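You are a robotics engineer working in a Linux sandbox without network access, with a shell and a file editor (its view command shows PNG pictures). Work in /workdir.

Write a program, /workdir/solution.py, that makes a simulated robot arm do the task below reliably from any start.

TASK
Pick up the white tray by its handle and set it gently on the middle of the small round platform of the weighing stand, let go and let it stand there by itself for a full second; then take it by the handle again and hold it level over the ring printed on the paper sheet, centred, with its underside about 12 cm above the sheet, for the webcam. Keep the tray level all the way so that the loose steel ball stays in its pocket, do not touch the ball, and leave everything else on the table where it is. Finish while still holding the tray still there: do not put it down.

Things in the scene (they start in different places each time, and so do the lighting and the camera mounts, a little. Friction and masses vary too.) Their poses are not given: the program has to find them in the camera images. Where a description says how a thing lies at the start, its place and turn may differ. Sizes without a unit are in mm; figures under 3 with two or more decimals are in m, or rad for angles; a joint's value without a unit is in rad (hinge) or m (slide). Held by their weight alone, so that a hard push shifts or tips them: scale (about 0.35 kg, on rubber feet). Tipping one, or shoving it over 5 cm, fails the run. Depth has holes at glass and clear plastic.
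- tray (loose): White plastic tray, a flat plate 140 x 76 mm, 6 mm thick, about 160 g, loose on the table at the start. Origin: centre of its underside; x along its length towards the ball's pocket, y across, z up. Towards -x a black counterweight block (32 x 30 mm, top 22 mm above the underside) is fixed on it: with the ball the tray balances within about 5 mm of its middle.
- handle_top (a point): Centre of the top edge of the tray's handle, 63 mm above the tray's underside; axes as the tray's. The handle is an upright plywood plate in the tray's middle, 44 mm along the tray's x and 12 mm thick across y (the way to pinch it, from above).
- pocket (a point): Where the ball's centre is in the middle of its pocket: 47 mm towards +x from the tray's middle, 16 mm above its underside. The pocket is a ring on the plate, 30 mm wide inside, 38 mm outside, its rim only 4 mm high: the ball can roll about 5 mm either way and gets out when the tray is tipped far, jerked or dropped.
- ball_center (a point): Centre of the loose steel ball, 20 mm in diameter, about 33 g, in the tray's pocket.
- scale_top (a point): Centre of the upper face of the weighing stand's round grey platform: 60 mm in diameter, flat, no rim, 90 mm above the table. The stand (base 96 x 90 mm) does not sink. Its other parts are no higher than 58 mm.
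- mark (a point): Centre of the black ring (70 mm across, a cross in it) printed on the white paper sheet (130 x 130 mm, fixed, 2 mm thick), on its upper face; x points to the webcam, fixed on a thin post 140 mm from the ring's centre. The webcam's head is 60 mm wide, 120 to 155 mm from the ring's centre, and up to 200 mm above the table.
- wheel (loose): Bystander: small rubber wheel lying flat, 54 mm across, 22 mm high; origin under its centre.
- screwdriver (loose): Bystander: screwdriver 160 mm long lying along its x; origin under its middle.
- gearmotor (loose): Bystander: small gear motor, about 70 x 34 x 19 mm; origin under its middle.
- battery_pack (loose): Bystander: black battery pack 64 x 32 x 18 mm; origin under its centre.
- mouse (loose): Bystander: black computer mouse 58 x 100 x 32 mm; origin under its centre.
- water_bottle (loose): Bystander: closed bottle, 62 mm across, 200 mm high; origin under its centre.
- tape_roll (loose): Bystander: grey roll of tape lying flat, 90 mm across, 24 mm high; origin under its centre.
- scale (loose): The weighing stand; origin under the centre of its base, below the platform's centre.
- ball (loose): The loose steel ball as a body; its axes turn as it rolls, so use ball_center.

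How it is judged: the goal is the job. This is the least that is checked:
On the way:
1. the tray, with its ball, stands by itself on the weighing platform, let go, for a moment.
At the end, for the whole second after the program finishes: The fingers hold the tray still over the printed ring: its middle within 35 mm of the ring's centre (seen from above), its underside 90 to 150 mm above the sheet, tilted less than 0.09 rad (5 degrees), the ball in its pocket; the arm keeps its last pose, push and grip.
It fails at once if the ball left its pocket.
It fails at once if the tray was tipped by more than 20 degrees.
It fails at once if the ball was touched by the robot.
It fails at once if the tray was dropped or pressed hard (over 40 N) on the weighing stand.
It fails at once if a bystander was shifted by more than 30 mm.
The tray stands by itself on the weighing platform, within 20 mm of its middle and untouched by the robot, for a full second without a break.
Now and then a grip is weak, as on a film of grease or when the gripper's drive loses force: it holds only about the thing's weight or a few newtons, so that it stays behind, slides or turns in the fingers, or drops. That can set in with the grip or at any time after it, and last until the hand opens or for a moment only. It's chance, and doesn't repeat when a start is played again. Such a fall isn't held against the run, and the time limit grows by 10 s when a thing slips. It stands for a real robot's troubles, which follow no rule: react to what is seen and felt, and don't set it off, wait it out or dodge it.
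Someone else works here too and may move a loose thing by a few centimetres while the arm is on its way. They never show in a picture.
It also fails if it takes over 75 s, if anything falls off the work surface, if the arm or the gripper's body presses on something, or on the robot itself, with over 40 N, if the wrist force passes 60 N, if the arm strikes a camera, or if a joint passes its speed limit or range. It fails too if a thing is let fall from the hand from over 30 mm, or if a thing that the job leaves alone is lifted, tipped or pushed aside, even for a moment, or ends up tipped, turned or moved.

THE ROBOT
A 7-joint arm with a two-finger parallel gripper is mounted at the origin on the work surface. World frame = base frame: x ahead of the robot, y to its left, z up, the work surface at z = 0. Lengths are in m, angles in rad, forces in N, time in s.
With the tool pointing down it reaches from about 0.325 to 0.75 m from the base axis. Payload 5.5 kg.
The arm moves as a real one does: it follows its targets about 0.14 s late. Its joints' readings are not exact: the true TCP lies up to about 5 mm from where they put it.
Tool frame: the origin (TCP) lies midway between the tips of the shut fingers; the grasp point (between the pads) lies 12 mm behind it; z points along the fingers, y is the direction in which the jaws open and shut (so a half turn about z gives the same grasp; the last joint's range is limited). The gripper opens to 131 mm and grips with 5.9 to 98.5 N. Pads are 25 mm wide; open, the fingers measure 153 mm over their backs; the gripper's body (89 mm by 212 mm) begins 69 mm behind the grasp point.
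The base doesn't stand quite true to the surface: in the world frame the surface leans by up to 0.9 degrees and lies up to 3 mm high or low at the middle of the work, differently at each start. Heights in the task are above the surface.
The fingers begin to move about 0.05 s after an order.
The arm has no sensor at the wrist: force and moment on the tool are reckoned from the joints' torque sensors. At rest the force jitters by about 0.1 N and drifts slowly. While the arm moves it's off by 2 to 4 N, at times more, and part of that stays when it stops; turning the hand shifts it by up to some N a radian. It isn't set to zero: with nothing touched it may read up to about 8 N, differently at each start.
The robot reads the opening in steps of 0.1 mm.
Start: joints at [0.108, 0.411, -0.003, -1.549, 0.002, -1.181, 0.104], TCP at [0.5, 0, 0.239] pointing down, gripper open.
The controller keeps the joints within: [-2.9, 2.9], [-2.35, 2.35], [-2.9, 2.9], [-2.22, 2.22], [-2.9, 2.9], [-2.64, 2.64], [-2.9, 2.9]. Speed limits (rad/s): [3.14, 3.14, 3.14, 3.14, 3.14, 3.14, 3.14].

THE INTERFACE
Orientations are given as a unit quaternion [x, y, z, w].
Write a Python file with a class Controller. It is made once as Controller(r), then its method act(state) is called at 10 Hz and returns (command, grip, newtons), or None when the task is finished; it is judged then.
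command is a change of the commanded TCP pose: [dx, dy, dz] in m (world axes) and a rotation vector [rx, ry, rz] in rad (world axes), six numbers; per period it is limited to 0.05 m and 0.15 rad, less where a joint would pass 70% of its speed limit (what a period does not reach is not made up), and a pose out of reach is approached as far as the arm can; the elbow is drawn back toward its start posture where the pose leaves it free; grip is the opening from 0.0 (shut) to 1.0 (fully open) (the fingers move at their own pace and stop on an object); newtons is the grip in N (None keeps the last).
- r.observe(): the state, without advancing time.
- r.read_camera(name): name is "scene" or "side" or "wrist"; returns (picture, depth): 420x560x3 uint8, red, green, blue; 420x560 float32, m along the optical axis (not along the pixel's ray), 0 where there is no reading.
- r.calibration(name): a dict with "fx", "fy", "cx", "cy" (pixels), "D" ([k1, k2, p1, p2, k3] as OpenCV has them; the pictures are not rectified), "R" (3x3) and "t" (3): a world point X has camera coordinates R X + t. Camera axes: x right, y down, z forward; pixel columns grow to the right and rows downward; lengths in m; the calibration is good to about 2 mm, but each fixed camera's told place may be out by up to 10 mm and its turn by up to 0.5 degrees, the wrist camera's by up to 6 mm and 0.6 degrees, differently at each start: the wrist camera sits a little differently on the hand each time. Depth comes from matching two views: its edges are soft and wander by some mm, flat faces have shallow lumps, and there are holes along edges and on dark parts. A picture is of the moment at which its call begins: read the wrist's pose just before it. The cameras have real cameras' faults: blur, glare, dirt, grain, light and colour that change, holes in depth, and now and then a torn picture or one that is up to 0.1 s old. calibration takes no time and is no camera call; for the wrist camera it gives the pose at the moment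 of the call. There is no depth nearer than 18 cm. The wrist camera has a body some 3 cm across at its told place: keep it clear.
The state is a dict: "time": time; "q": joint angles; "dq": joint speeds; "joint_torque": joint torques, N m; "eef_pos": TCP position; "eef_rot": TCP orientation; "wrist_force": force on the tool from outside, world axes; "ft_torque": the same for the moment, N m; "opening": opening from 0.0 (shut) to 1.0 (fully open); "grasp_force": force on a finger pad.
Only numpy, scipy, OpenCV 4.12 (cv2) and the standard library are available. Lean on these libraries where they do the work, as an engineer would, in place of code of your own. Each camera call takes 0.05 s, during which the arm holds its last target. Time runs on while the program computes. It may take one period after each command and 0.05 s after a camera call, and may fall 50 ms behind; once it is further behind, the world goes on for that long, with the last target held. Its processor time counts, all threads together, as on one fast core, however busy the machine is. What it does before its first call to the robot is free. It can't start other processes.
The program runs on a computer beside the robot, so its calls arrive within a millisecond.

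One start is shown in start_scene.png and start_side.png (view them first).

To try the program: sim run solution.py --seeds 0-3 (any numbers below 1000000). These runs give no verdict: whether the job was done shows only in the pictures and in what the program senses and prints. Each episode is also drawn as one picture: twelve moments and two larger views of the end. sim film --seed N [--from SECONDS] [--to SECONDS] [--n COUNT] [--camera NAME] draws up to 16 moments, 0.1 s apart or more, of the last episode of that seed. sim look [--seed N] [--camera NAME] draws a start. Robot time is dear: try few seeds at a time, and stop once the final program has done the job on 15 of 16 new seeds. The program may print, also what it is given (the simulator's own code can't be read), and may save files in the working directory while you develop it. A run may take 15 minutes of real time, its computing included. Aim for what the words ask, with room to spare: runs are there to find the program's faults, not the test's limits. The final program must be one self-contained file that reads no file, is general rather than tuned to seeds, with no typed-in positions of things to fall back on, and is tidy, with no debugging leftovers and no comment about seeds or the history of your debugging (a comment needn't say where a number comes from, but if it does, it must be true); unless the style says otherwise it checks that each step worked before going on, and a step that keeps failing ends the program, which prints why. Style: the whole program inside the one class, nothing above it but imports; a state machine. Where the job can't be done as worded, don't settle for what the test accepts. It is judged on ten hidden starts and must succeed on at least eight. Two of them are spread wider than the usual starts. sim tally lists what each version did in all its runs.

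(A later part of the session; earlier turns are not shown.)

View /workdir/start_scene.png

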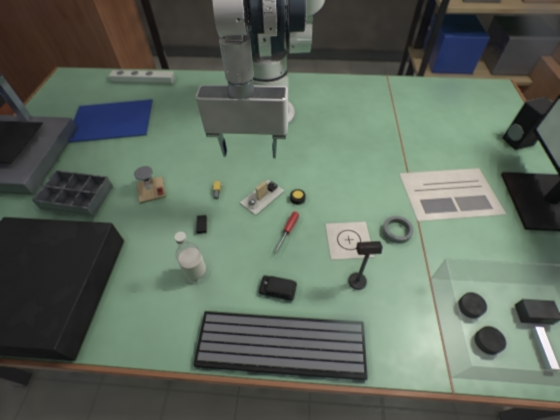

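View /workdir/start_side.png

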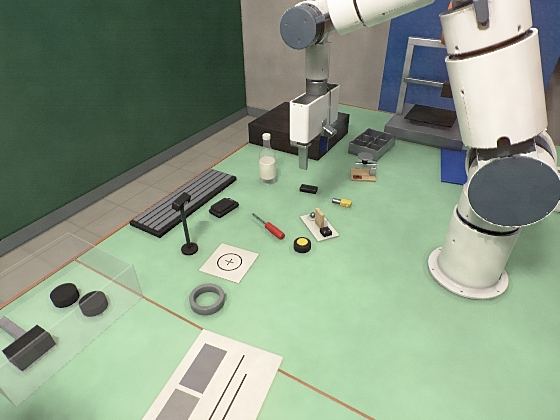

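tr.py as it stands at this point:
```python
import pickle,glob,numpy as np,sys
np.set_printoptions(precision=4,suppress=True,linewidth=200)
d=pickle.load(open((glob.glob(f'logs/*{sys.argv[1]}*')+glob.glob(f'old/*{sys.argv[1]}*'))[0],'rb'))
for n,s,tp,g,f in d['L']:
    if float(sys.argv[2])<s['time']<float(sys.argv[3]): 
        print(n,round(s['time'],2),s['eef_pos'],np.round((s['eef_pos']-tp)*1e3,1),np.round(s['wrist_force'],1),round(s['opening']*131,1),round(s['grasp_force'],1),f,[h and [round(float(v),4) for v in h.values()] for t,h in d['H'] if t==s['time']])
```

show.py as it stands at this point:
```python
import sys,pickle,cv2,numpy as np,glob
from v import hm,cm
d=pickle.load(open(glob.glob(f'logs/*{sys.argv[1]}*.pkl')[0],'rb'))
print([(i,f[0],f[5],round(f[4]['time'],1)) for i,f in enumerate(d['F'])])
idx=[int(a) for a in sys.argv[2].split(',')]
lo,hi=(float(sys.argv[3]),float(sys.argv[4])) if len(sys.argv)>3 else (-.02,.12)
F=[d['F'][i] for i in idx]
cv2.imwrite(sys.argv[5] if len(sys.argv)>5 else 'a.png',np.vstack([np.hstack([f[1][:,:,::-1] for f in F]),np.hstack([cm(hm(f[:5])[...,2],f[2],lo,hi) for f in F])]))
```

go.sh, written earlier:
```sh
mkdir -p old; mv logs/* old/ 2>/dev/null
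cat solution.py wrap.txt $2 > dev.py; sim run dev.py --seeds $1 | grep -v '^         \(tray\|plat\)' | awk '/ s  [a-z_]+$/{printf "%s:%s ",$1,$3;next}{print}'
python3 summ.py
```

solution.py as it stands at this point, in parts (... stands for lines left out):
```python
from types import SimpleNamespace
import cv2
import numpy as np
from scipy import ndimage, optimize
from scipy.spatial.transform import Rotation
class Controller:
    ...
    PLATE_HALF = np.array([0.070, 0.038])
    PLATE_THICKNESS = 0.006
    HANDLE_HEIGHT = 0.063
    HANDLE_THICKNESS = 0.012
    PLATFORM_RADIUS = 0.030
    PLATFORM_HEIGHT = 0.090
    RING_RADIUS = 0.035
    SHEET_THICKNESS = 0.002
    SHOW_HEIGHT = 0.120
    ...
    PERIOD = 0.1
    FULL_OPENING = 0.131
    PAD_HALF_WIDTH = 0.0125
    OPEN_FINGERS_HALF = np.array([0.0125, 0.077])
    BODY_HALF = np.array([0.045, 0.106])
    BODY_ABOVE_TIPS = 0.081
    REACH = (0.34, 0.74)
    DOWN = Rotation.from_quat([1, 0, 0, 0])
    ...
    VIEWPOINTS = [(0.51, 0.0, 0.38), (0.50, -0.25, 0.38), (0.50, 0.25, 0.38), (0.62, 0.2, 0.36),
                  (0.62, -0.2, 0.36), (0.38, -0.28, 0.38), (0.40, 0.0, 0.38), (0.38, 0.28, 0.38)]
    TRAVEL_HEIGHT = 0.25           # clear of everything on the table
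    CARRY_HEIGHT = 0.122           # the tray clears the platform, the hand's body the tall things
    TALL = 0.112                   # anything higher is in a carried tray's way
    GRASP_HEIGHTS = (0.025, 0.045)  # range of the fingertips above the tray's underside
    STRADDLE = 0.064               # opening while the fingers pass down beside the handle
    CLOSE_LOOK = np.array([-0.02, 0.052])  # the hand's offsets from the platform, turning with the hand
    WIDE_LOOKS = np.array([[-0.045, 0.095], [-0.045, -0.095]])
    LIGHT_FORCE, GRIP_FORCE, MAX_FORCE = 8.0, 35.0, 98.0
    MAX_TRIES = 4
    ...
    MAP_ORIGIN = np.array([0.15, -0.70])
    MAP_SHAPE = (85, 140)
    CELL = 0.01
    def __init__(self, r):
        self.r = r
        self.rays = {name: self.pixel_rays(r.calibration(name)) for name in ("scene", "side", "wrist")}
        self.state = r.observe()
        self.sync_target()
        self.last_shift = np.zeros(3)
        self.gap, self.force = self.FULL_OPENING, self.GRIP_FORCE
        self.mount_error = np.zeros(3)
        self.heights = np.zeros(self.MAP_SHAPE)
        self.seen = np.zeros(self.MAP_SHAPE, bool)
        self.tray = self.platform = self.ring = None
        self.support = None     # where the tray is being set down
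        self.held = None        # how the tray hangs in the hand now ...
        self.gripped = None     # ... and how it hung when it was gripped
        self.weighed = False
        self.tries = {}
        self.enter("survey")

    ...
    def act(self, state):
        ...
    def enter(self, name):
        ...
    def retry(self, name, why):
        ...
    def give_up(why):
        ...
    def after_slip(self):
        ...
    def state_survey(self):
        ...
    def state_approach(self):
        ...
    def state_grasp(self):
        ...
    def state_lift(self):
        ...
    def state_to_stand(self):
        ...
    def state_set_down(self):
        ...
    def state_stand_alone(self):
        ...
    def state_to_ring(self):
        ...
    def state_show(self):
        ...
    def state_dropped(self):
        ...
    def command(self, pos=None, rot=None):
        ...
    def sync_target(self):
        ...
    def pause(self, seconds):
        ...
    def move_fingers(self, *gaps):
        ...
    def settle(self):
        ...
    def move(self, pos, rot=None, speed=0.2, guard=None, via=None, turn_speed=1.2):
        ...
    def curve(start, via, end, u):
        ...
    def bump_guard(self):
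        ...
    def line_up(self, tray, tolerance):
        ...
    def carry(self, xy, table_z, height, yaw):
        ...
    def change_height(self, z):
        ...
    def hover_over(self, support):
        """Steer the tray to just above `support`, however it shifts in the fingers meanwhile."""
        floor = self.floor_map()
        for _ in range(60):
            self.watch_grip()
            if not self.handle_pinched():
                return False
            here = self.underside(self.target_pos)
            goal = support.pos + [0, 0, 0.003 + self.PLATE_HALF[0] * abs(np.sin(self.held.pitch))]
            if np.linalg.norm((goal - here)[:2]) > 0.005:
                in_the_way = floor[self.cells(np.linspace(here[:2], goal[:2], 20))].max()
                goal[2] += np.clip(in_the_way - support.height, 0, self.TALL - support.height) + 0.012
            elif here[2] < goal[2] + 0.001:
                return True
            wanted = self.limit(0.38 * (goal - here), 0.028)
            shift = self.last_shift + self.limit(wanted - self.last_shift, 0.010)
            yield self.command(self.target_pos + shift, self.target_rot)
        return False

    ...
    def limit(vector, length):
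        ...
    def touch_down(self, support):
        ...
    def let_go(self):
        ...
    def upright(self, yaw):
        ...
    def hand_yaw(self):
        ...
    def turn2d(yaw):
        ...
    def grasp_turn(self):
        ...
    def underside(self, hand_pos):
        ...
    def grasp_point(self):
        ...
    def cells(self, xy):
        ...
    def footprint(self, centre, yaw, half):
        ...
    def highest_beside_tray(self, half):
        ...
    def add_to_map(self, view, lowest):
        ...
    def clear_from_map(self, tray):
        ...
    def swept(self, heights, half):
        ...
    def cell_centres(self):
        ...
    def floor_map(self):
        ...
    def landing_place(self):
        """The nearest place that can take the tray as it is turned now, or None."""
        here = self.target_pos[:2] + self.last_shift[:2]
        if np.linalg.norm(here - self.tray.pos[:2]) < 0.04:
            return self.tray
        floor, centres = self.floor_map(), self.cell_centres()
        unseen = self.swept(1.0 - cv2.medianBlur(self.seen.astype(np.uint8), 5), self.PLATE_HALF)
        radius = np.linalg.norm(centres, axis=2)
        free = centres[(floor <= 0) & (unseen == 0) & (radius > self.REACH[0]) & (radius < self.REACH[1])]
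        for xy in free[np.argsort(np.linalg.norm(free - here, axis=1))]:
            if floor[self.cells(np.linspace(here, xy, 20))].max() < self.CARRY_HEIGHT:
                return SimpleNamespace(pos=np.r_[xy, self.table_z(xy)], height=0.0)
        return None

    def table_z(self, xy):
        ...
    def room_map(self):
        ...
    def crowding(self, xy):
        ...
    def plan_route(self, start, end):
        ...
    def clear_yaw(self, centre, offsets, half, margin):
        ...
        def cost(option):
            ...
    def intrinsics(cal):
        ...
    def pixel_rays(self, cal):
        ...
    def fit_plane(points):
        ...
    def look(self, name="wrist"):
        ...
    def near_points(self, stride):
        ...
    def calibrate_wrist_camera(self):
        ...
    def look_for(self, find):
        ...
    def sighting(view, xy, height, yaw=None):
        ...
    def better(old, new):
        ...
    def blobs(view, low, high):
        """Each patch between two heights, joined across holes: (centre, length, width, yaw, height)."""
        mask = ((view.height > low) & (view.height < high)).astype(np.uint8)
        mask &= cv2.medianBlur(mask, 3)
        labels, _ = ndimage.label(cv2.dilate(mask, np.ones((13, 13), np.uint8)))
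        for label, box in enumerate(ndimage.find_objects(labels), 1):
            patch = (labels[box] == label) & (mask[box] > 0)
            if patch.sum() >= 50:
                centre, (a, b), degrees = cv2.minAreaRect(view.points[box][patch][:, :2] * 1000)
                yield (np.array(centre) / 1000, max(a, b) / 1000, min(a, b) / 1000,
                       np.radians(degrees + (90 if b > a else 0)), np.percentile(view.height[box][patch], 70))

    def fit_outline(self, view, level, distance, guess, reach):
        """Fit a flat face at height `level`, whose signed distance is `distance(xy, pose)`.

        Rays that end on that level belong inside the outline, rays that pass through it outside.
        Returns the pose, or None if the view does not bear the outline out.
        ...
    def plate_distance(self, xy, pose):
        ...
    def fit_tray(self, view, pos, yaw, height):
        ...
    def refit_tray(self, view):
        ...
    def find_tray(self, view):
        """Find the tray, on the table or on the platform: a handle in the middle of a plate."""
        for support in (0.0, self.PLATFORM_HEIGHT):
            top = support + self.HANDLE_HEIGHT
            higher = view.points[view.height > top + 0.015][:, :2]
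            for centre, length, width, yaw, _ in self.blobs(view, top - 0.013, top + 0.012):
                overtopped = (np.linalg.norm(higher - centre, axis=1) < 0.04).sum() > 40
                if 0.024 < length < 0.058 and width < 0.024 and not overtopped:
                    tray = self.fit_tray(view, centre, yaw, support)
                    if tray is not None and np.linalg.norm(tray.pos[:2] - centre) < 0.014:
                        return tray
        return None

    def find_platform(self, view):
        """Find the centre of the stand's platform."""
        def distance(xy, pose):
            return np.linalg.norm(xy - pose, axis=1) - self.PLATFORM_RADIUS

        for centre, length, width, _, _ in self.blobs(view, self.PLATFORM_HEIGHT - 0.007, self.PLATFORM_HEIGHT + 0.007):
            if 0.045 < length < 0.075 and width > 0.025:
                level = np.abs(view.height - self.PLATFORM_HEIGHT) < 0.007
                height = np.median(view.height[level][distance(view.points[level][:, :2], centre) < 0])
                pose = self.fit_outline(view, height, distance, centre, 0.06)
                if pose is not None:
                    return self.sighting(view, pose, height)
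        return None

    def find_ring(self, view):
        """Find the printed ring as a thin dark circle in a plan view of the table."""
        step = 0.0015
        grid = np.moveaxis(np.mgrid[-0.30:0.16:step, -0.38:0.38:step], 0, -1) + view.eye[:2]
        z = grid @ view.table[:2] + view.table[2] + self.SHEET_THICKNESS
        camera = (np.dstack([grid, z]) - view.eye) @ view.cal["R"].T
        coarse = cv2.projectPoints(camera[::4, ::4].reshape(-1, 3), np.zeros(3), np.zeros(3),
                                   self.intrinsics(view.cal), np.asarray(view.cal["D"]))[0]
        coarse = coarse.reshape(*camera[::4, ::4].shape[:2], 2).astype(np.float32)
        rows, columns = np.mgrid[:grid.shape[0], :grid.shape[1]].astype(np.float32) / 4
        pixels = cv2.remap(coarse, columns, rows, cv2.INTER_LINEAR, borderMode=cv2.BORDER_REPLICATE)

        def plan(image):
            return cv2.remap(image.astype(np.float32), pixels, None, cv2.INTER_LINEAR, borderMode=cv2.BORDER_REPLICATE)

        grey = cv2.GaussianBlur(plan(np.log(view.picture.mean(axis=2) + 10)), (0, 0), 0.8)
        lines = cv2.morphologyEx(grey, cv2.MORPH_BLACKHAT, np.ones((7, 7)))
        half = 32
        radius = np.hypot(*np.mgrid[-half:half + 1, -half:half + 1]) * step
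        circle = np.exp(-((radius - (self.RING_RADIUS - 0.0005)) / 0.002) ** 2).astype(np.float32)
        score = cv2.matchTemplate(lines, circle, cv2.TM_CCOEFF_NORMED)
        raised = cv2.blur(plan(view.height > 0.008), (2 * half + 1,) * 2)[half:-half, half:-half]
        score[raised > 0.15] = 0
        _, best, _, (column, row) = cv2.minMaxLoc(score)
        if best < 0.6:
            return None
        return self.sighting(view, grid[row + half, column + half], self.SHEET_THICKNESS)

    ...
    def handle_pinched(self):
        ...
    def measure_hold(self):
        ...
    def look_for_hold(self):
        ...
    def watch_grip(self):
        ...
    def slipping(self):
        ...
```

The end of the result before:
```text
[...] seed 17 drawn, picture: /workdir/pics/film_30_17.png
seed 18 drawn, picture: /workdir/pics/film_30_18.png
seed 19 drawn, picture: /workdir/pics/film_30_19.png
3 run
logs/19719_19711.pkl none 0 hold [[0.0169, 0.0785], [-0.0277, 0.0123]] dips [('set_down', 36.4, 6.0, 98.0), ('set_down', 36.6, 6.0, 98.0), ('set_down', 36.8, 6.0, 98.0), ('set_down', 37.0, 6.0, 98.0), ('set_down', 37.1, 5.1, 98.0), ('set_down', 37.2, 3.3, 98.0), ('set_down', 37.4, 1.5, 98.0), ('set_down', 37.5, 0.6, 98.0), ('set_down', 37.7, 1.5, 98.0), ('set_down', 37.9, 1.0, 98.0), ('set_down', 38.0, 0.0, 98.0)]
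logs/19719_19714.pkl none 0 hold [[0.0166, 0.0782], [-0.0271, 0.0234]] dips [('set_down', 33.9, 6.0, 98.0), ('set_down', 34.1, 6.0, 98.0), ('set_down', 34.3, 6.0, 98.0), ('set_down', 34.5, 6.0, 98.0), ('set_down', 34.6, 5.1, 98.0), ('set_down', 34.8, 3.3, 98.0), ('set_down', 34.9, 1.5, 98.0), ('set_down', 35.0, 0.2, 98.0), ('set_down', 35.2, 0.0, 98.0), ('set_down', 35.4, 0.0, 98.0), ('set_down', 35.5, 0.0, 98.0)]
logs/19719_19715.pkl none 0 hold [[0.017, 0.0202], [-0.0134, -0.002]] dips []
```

```bash
cd /workdir; python3 tr.py 19711 36 39.3; python3 tr.py 19715 11.6 14.2;  python3 tr.py 19715 24 28.5 | cut -c1-60; python3 show.py 19715 0 >x; cat x; cat > ball.py <<'E'
import pickle,glob,numpy as np,cv2
from scipy.spatial.transform import Rotation as Rot
tiles=[]
for f in sorted(glob.glob('logs/*')):
    d=pickle.load(open(f,'rb')); t=[]
    for n,im,dp,cal,st,_ in d['F'][-3:]:
        p=cal['R']@(st['eef_pos']-[0,0,.015])+cal['t']; u=cal['fx']*p[0]/p[2]+cal['cx']; v=cal['fy']*p[1]/p[2]+cal['cy']
        w=(260 if n=='wrist' else 80)
        if n=='wrist': v=200
        c=cv2.resize(cv2.getRectSubPix(np.ascontiguousarray(im[:,:,::-1]),(w,w),(float(u),float(v))),(240,240),interpolation=cv2.INTER_CUBIC)
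        t.append(cv2.normalize(c,None,0,255,cv2.NORM_MINMAX))
    o=np.hstack(t); cv2.putText(o,f[5:-4],(3,14),0,.5,(0,255,255)); tiles.append(o)
if len(tiles)%2: tiles.append(tiles[0]*0)
cv2.imwrite('a.png',np.vstack([np.hstack(tiles[i:i+2]) for i in range(0,len(tiles),2)]))
E
python3 ball.py
```

View /workdir/a.png

```text
to_ring 36.1 [ 0.5409 -0.2905  0.1478] [ -1.6 -62.2   1.2] [ 4.1  0.4 -3.2] 11.9 35.0 35.0 [[0.0205, 0.0041]]
to_ring 36.25 [ 0.5427 -0.2596  0.1478] [ -1.5 -62.2   1.3] [ 3.1  0.7 -3.2] 11.9 35.0 35.0 [[0.0205, 0.0046]]
set_down 36.4 [ 0.5444 -0.2283  0.148 ] [ -0.6 -53.2   6.7] [ 3.5  0.5 -2.3] 12.0 6.0 98.0 [[0.0202, 0.009], [0.0205, 0.0024], [0.0203, 0.0072]]
set_down 36.65 [ 0.5458 -0.1965  0.1477] [  0.8 -34.8  15.7] [ 3.2 -1.5 -1.8] 12.0 6.0 98.0 [[0.0204, 0.0043]]
set_down 36.8 [ 0.5451 -0.1766  0.1412] [  0.9 -18.7  21.4] [ 3.3  3.7 -2.1] 12.0 6.0 98.0 [[0.0205, 0.004]]
set_down 36.95 [ 0.5463 -0.1621  0.1345] [ 3.5  1.9 29. ] [ 0.3  2.2 -2.3] 12.0 6.0 98.0 [[0.0205, 0.0023]]
set_down 37.1 [ 0.5455 -0.1592  0.1233] [ 4.8 20.8 32.6] [ 0.7  2.5 -1.5] 12.0 5.1 98.0 [[0.0204, 0.0039]]
set_down 37.25 [ 0.5433 -0.1621  0.1067] [ 4.8 38.7 28.2] [ 1.3  3.9 -1.9] 12.0 3.3 98.0 [[0.0205, 0.0033]]
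set_down 37.4 [ 0.5402 -0.1787  0.0912] [ 3.  35.2 20.2] [ 1.7  0.9 -2.8] 12.0 1.5 98.0 [[0.0204, 0.0046]]
set_down 37.55 [ 0.5335 -0.1996  0.0771] [-2.8 22.3  8.2] [ 2.  -0.6 -2.2] 12.0 0.6 98.0 [[0.0271, 0.0123]]
set_down 37.7 [ 0.5344 -0.2144  0.0709] [-1.3 13.2 -5.6] [ 2.4 -0.2 -2.6] 12.1 1.5 98.0 [[0.0582, -0.0277]]
set_down 37.85 [ 0.535  -0.2228  0.0695] [ -0.5   7.6 -14.4] [ 2.4  0.9 -2.8] 12.1 1.0 98.0 [[0.0582, -0.0165]]
set_down 38.0 [ 0.534  -0.2289  0.0733] [-1.3  3.2 -9.2] [ 2.6  0.4 -0.8] 12.1 0.0 98.0 [[0.0748, -0.0166]]
set_down 38.15 [ 0.5354 -0.231   0.0816] [ 0.1  1.1 -0.9] [ 3.3  1.8 -0.8] 12.1 0.0 8.0 [[0.0785, 0.0035]]
set_down 38.3 [ 0.535  -0.2324  0.0824] [-0.3 -0.2 -0.1] [ 2.5  1.7 -1.5] 7.2 0.0 8.0 []
dropped 38.4 [ 0.5354 -0.2325  0.0827] [0. 0. 0.] [ 2.6  1.9 -1. ] 0.8 0.0 8.0 []
approach 38.5 [ 0.5356 -0.2327  0.0828] [ 0.2 -0.2 -1. ] [ 2.5  1.7 -1.3] 0.4 0.0 8.0 []
approach 38.6 [ 0.5357 -0.2326  0.0829] [ 0.3 -0.1 -7.3] [ 2.4  2.  -1.3] 0.4 0.0 8.0 []
approach 38.7 [ 0.5353 -0.2323  0.0833] [ -0.1   0.2 -21. ] [ 2.6  2.  -1.8] 0.4 0.0 8.0 []
approach 38.8 [ 0.5343 -0.2314  0.0874] [ -1.1   1.1 -38.3] [ 2.4  1.7 -3.4] 0.4 0.0 8.0 []
approach 38.9 [ 0.5343 -0.2319  0.1   ] [ -1.    0.6 -52.2] [ 2.2  1.1 -3.3] 0.4 0.0 8.0 []
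approach 39.0 [ 0.5344 -0.2327  0.1199] [ -1.   -0.2 -60.6] [ 3.4  0.2 -3.3] 0.4 0.0 8.0 []
approach 39.1 [ 0.5342 -0.2334  0.1449] [ -1.2  -0.9 -62.1] [ 3.1  0.2 -1.7] 0.4 0.0 8.0 []
approach 39.2 [ 0.5348 -0.2333  0.1727] [ -0.6  -0.8 -55.7] [ 3.2  1.3 -0.6] 0.4 0.0 8.0 []
grasp 11.7 [0.47   0.3583 0.0247] [-0.  -0.1 -0.1] [-0.3  0.7  1. ] 19.4 0.0 35.0 []
grasp 11.8 [0.47   0.3582 0.0246] [-0.  -0.2 -0.1] [-0.3  0.7  0.9] 16.3 0.0 35.0 []
grasp 11.9 [0.47   0.3582 0.0247] [-0.  -0.2 -0.1] [-0.3  0.6  1. ] 13.2 0.2 35.0 []
grasp 12.0 [0.4702 0.3584 0.0249] [0.2 0.  0.1] [ 0.3  1.2 -0.3] 11.9 34.9 35.0 []
grasp 12.1 [0.4701 0.3583 0.0248] [ 0.1 -0.1  0. ] [-0.6  0.7  2.1] 11.9 34.9 35.0 []
set_down 12.2 [0.4702 0.3583 0.0248] [ 0.2 -0.1 -0. ] [-0.   0.6  1.4] 12.0 9.6 8.0 [[0.0186, -0.0092], [0.0183, -0.0084], [0.0183, -0.009], [0.0183, -0.0082]]
set_down 12.5 [0.4701 0.3583 0.0247] [ 0.1 -0.1 -0.1] [-0.3  0.8  1.2] 12.0 8.0 8.0 []
set_down 12.6 [0.4701 0.3583 0.0247] [ 0.1 -0.1  0.3] [-0.2  0.8  0.9] 12.0 8.0 8.0 [[0.0185, -0.0108]]
set_down 12.75 [0.4701 0.3583 0.0247] [ 0.1 -0.1  0.7] [-0.4  0.8  1. ] 12.0 8.0 8.0 [[0.0183, -0.0086]]
set_down 12.9 [0.4699 0.3581 0.0244] [-0.1 -0.3 -0.8] [-1.5  0.1  6.1] 12.0 8.1 8.0 [[0.0183, -0.0086]]
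set_down 13.05 [0.47   0.3581 0.0244] [-0.  -0.3 -0.8] [-2.5 -0.2  9.4] 12.0 8.0 8.0 []
set_down 13.15 [0.47   0.3581 0.0244] [-0.  -0.3 -0.8] [-2.4 -0.2  9.3] 12.0 8.0 8.0 []
set_down 13.25 [0.4698 0.358  0.0239] [-0.2 -0.3 -1.3] [0.1 0.4 0.5] 13.4 0.0 8.0 []
set_down 13.35 [0.4699 0.3583 0.0241] [-0.1 -0.1 -1. ] [-0.5  0.3  0.9] 16.4 0.0 8.0 []
set_down 13.45 [0.4697 0.3576 0.0238] [-0.3 -0.7 -1.4] [-1.1 -0.3  0.2] 22.1 0.0 8.0 []
grasp 13.55 [0.4699 0.3579 0.0241] [-0.2 -0.5 -1.1] [-0.9 -0.2  0.8] 30.6 0.0 8.0 []
grasp 13.65 [0.4696 0.3579 0.024 ] [-0.4 -0.4 -1.2] [-1.1 -0.5  0.7] 42.2 0.0 8.0 []
grasp 13.75 [0.4695 0.358  0.0239] [-0.5 -0.4 -1.3] [-1.1 -0.5  0.4] 43.7 0.0 8.0 []
grasp 13.85 [0.4696 0.358  0.024 ] [-0.4 -0.4 -1.2] [-1.1 -0.5  0.6] 44.0 0.0 8.0 []
grasp 13.95 [0.4695 0.3579 0.0239] [0. 0. 0.] [-1.  -0.4  0.5] 44.0 0.0 35.0 []
grasp 14.1 [0.4693 0.3577 0.0239] [-0.2 -0.2 -0. ] [-1.  -0.7  0.4] 38.9 0.0 35.0 []
to_stand 24.05 [0.5073 0.1642 0.1477] [-10.9  60.4   1.1] [ 
to_stand 24.2 [0.5128 0.1343 0.1477] [-11.2  61.3   1.1] [-0
to_stand 24.35 [0.5184 0.1038 0.1477] [-11.3  61.4   1.1] [-
to_stand 24.5 [0.5232 0.0729 0.1477] [-12.1  60.3   1.1] [-1
to_stand 24.65 [0.5287 0.0421 0.149 ] [-12.1  58.2   2.4] [-
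to_stand 24.8 [0.5347 0.0116 0.1504] [-11.1  55.    3.8] [-0
to_stand 24.95 [ 0.5394 -0.0184  0.1505] [-11.2  50.4   3.8]
to_stand 25.1 [ 0.5438 -0.0462  0.1505] [-11.1  45.8   3.9] 
to_stand 25.25 [ 0.5485 -0.0711  0.1503] [-10.4  41.5   3.7]
to_stand 25.4 [ 0.5529 -0.0938  0.1497] [-9.3 36.9  3.1] [-2
to_stand 25.55 [ 0.5574 -0.1134  0.1486] [-7.7 32.4  1.9] [-
to_stand 25.7 [ 0.5613 -0.1307  0.1476] [-6.  27.5  1. ] [-1
to_stand 25.85 [ 0.5644 -0.1456  0.1472] [-4.7 22.1  0.6] [-
to_stand 26.0 [ 0.5669 -0.1578  0.1471] [-3.5 16.8  0.5] [ 0
to_stand 26.15 [ 0.5689 -0.1672  0.1471] [-2.4 11.8  0.5] [-
to_stand 26.3 [ 0.5703 -0.174   0.1471] [-1.5  7.4  0.5] [-1
to_stand 26.45 [ 0.5712 -0.1785  0.1472] [-0.7  3.9  0.6] [-
to_stand 26.6 [ 0.5717 -0.181   0.1472] [-0.2  1.5  0.6] [-1
to_stand 26.75 [ 0.572  -0.182   0.1472] [0.  0.5 2.6] [-1.8
to_stand 26.9 [ 0.572  -0.1823  0.1472] [0.1 0.3 9.9] [-1.7 
to_stand 27.05 [ 0.5724 -0.1825  0.1461] [ 0.5  0.  16.2] [-
to_stand 27.2 [ 0.573  -0.1826  0.139 ] [ 1. -0. 11.] [-1.6 
to_stand 27.35 [ 0.5718 -0.1821  0.1309] [-0.1  0.4  2.9] [-
to_stand 27.45 [ 0.572  -0.1825  0.1293] [0.1 0.  1.3] [-0.5
to_stand 27.55 [ 0.5721 -0.1827  0.1289] [ 0.1 -0.2  0.9] [-
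to_stand 27.65 [ 0.5721 -0.1824  0.1285] [0.1 0.1 0.5] [-0.4
to_stand 27.75 [ 0.5719 -0.1825  0.1283] [0. 0. 0.] [-0.5 -1
to_stand 27.9 [ 0.5718 -0.1824  0.128 ] [-0.1  0.  -0.3] [-0
to_stand 28.05 [ 0.5717 -0.1824  0.1278] [-0.2  0.1 -0.5] [-
to_stand 28.2 [ 0.5716 -0.1824  0.1277] [-0.3  0.1 -2.6] [-0
to_stand 28.35 [ 0.5716 -0.1823  0.1275] [-0.3  0.1 -9.9] [-
[(0, 'scene', 'survey', 1.2), (1, 'side', 'survey', 1.2), (2, 'wrist', 'survey', 1.3), (3, 'wrist', 'survey', 2.9), (4, 'wrist', 'survey', 5.4), (5, 'wrist', 'approach', 7.2), (6, 'wrist', 'approach', 9.0), (7, 'wrist', 'grasp', 11.2), (8, 'wrist', 'grasp', 13.9), (9, 'wrist', 'grasp', 17.7), (10, 'wrist', 'to_stand', 27.8), (11, 'wrist', 'to_stand', 27.9), (12, 'wrist', 'to_stand', 28.1), (13, 'wrist', 'to_stand', 29.9), (14, 'wrist', 'to_stand', 31.8), (15, 'wrist', 'stand_alone', 37.6), (16, 'wrist', 'grasp', 38.0), (17, 'wrist', 'done', 43.0), (18, 'scene', 'done', 43.0), (19, 'side', 'done', 43.0)]
```

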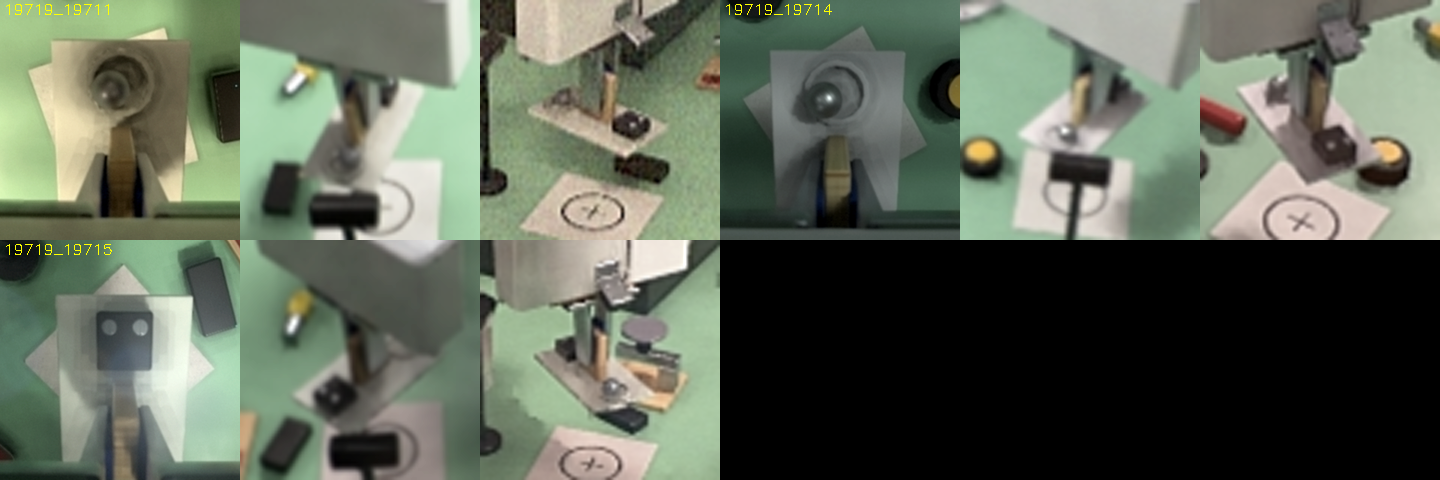

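```bash
cd /workdir; python3 - <<'E'
s=open('solution.py').read()
def rep(a,b):
    global s
    assert s.count(a)==1,a
    s=s.replace(a,b)
rep("goal[2] += np.clip(in_the_way - support.height, 0, self.TALL - support.height) + 0.012","goal[2] += max(in_the_way - support.height, 0) + 0.012")
rep("""        for xy in free[np.argsort(np.linalg.norm(free - here, axis=1))]:
            if floor[self.cells(np.linspace(here, xy, 20))].max() < self.CARRY_HEIGHT:""","""        ceiling = max(self.CARRY_HEIGHT, self.underside(self.target_pos)[2] - self.table_z(here))
        for xy in free[np.argsort(np.linalg.norm(free - here, axis=1))]:
            if floor[self.cells(np.linspace(here, xy, 20))].max() < ceiling:""")
rep("""        self.r = r
""","""        cv2.setNumThreads(1)
        self.r = r
""")
rep("""            higher = view.points[view.height > top + 0.015][:, :2]
            for centre, length, width, yaw, _ in self.blobs(view, top - 0.013, top + 0.012):
                overtopped = (np.linalg.norm(higher - centre, axis=1) < 0.04).sum() > 40
                if 0.024 < length < 0.058 and width < 0.024 and not overtopped:
""","""            for centre, length, width, yaw in self.blobs(view, top - 0.013, top + 0.012):
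                if 0.024 < length < 0.058 and width < 0.024 and not self.overtopped(view, centre, top + 0.015):
""")
i=s.index("        for centre, length, width, _, _ in"); j=s.index("    def find_ring")
s=s[:i]+'''        low, high = self.PLATFORM_HEIGHT - 0.007, self.PLATFORM_HEIGHT + 0.007
        level = (view.height > low) & (view.height < high)
        for centre, length, width, _ in self.blobs(view, low, high):
            if 0.045 < length < 0.075 and width > 0.025 and not self.overtopped(view, centre, 0.17):
                heights = view.height[level][distance(view.points[level][:, :2], centre) < 0]
                if len(heights) > 150:
                    pose = self.fit_outline(view, np.median(heights), distance, centre, 0.06)
                    if pose is not None:
                        return self.sighting(view, pose, np.median(heights))
        return None

'''+s[j:]
rep("(centre, length, width, yaw, height)","(centre, length, width, yaw)")
rep("""                yield (np.array(centre) / 1000, max(a, b) / 1000, min(a, b) / 1000,
                       np.radians(degrees + (90 if b > a else 0)), np.percentile(view.height[box][patch], 70))
""","""                yield (np.array(centre) / 1000, max(a, b) / 1000, min(a, b) / 1000,
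                       np.radians(degrees + (90 if b > a else 0)))

    @staticmethod
    def overtopped(view, xy, height):
        \"\"\"Whether something rises above `height` right by `xy`.\"\"\"
        return (np.linalg.norm(view.points[view.height > height][:, :2] - xy, axis=1) < 0.04).sum() > 40
""")
open('solution.py','w').write(s)
E
cat > maps.py <<'E'
import pickle,glob,numpy as np,sys
from scipy import ndimage
for f in sorted(glob.glob(sys.argv[1])):
    d=pickle.load(open(f,'rb')); m=d['map'].copy(); m[[0,-1]]=0; m[:,[0,-1]]=0
    C=np.array([.15,-.7])+(np.argwhere(m>=.112)+.5)*.01; r=np.linalg.norm(C-d['ring'].pos[:2],axis=1)
    lab,n=ndimage.label(m>=.112,np.ones((3,3)))
    P=np.array([s['eef_pos'] for n_,s,*_ in d['L'] if n_ in('to_stand','to_ring','set_down','grasp')]).reshape(-1,3)
    print(f,'clusters',[(int((lab==k).sum()),round(m[lab==k].max(),2).item()) for k in range(1,n+1)],'ring-tall',r.min().round(3),'path room',len(P) and np.linalg.norm(P[:,None,:2]-C,axis=2).min().round(3),'zmax',len(P) and P[:,2].max().round(2),'rmin',len(P) and np.hypot(*P[:,:2].T).min().round(2))
E
python3 maps.py 'old/*'; python3 maps.py 'logs/*'
cat > allv.txt <<'E'

_B2=Controller
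class Controller(_B2):
    def state_survey(s):
        for count, viewpoint in enumerate(s.VIEWPOINTS):
            yield from s.move(viewpoint, s.upright(0.0), speed=0.45)
            yield from s.settle()
            v=s.look(); o=[s.find_tray(v),s.find_platform(v),s.find_ring(v)]
            print('V',count,s.state['eef_pos'],*[a and a.pos for a in o])
        return 'done'
E
bash go.sh 20-21 allv.txt
```

```text
old/17121_6851.pkl clusters [(30, 0.2), (10, 0.2)] ring-tall 0.12 path room 0 zmax 0 rmin 0
old/17121_6852.pkl clusters [(30, 0.2), (10, 0.2), (1, 0.11)] ring-tall 0.125 path room 0.124 zmax 0.15 rmin 0.4
old/17121_6854.pkl clusters [(31, 0.2), (9, 0.2), (1, 0.12)] ring-tall 0.12 path room 0.122 zmax 0.15 rmin 0.47
old/17121_6855.pkl clusters [(26, 0.2), (9, 0.21)] ring-tall 0.123 path room 0.121 zmax 0.14 rmin 0.44
old/17619_31691.pkl clusters [(28, 0.2), (9, 0.2)] ring-tall 0.117 path room 0.118 zmax 0.16 rmin 0.47
old/17619_31693.pkl clusters [(30, 0.2), (8, 0.2)] ring-tall 0.123 path room 0.123 zmax 0.15 rmin 0.54
old/17619_31695.pkl clusters [(25, 0.2), (12, 0.2)] ring-tall 0.128 path room 0.121 zmax 0.15 rmin 0.46
old/17680_934.pkl clusters [(29, 0.2), (7, 0.2)] ring-tall 0.117 path room 0.116 zmax 0.15 rmin 0.49
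old/18057_22774.pkl clusters [(28, 0.2), (11, 0.2)] ring-tall 0.125 path room 0.128 zmax 0.15 rmin 0.42
old/18472_5819.pkl clusters [(30, 0.2), (11, 0.2)] ring-tall 0.12 path room 0.12 zmax 0.16 rmin 0.4
old/18472_5822.pkl clusters [(32, 0.2), (10, 0.2)] ring-tall 0.115 path room 0.116 zmax 0.15 rmin 0.43
old/18472_5827.pkl clusters [(32, 0.2), (8, 0.2)] ring-tall 0.12 path room 0.12 zmax 0.15 rmin 0.44
old/18473_5823.pkl clusters [(10, 0.21), (25, 0.2)] ring-tall 0.12 path room 0.122 zmax 0.15 rmin 0.51
old/18770_30065.pkl clusters [(33, 0.2), (9, 0.2)] ring-tall 0.118 path room 0.118 zmax 0.15 rmin 0.41
old/18778_30611.pkl clusters [(28, 0.2), (9, 0.2)] ring-tall 0.119 path room 0.119 zmax 0.15 rmin 0.52
old/19022_14691.pkl clusters [(28, 0.2), (9, 0.2)] ring-tall 0.116 path room 0.114 zmax 0.15 rmin 0.46
old/19022_14692.pkl clusters [(31, 0.2), (9, 0.21)] ring-tall 0.122 path room 0.121 zmax 0.15 rmin 0.48
old/19022_14695.pkl clusters [(23, 0.2), (10, 0.2)] ring-tall 0.122 path room 0.131 zmax 0.14 rmin 0.53
logs/19719_19711.pkl clusters [(31, 0.2), (11, 0.2)] ring-tall 0.123 path room 0.123 zmax 0.15 rmin 0.54
logs/19719_19714.pkl clusters [(31, 0.2), (11, 0.2)] ring-tall 0.119 path room 0.119 zmax 0.15 rmin 0.37
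logs/19719_19715.pkl clusters [(30, 0.2), (11, 0.2)] ring-tall 0.118 path room 0.117 zmax 0.15 rmin 0.53
seed 20: ran (14.85 s)
  peaks (forces smoothed over 0.04 s; joint_speed as a share of its limit): {'wrist_N': 2.64, 'joint_speed': 0.34}
  printed:
    tag 20193_19417
0.0:survey     V 0 [ 0.5128 -0.0004  0.382 ] [0.4037 0.3503 0.0014] [ 0.4551 -0.2482  0.0977] [ 0.5454 -0.0018  0.0069]
    V 1 [ 0.5017 -0.2495  0.3813] None [ 0.4538 -0.2478  0.0976] [ 0.5439 -0.0016  0.0067]
    V 2 [0.4995 0.2489 0.3793] [0.407  0.3514 0.0013] None [ 0.5483 -0.0031  0.0075]
    V 3 [0.619  0.2013 0.3581] None None [ 0.5485 -0.0028  0.0086]
    V 4 [ 0.621  -0.2002  0.3622] None [ 0.4538 -0.2486  0.099 ] [ 0.5445 -0.0022  0.0079]
    V 5 [ 0.3801 -0.2803  0.379 ] None [ 0.4523 -0.2459  0.0962] [0.5433 0.0001 0.0059]
    V 6 [ 0.3987 -0.0002  0.3805] [0.4038 0.3517 0.0006] [ 0.4551 -0.2475  0.0961] [ 0.5461 -0.0005  0.0057]
    V 7 [0.3814 0.2793 0.3801] None None [ 0.5485 -0.001   0.0066]
13.3:done     ring None mount [0. 0. 0.]
seed 21: ran (14.85 s)
  peaks (forces smoothed over 0.04 s; joint_speed as a share of its limit): {'wrist_N': 2.55, 'joint_speed': 0.34}
  printed:
    tag 20193_19418
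0.0:survey     V 0 [ 0.5137 -0.0005  0.3846] [ 0.6772 -0.2372  0.0083] [0.4259 0.1716 0.0944] [ 0.5409 -0.0245  0.0082]
    V 1 [ 0.5016 -0.2495  0.3824] [ 0.6747 -0.2375  0.0053] None [ 0.5374 -0.0241  0.0057]
    V 2 [0.4995 0.249  0.3791] None [0.428  0.1723 0.0968] [ 0.5439 -0.0242  0.0112]
    V 3 [0.6189 0.2012 0.3581] None None [ 0.5425 -0.0253  0.0109]
    V 4 [ 0.621  -0.2003  0.3622] [ 0.6754 -0.2382  0.0063] None [ 0.5385 -0.0247  0.0064]
    V 5 [ 0.3801 -0.2803  0.379 ] None None [ 0.5373 -0.0224  0.0053]
    V 6 [ 0.3987 -0.0002  0.3805] None [0.4249 0.173  0.0943] [ 0.5401 -0.023   0.0077]
    V 7 [0.3814 0.2793 0.3801] None [0.4284 0.1732 0.0971] [ 0.544  -0.0235  0.0114]
13.3:done     ring None mount [0. 0. 0.]
seed 20 drawn, picture: /workdir/pics/film_32_20.png
seed 21 drawn, picture: /workdir/pics/film_32_21.png
2 run
logs/20193_19417.pkl none 0 hold [] dips []
logs/20193_19418.pkl none 0 hold [] dips []
```

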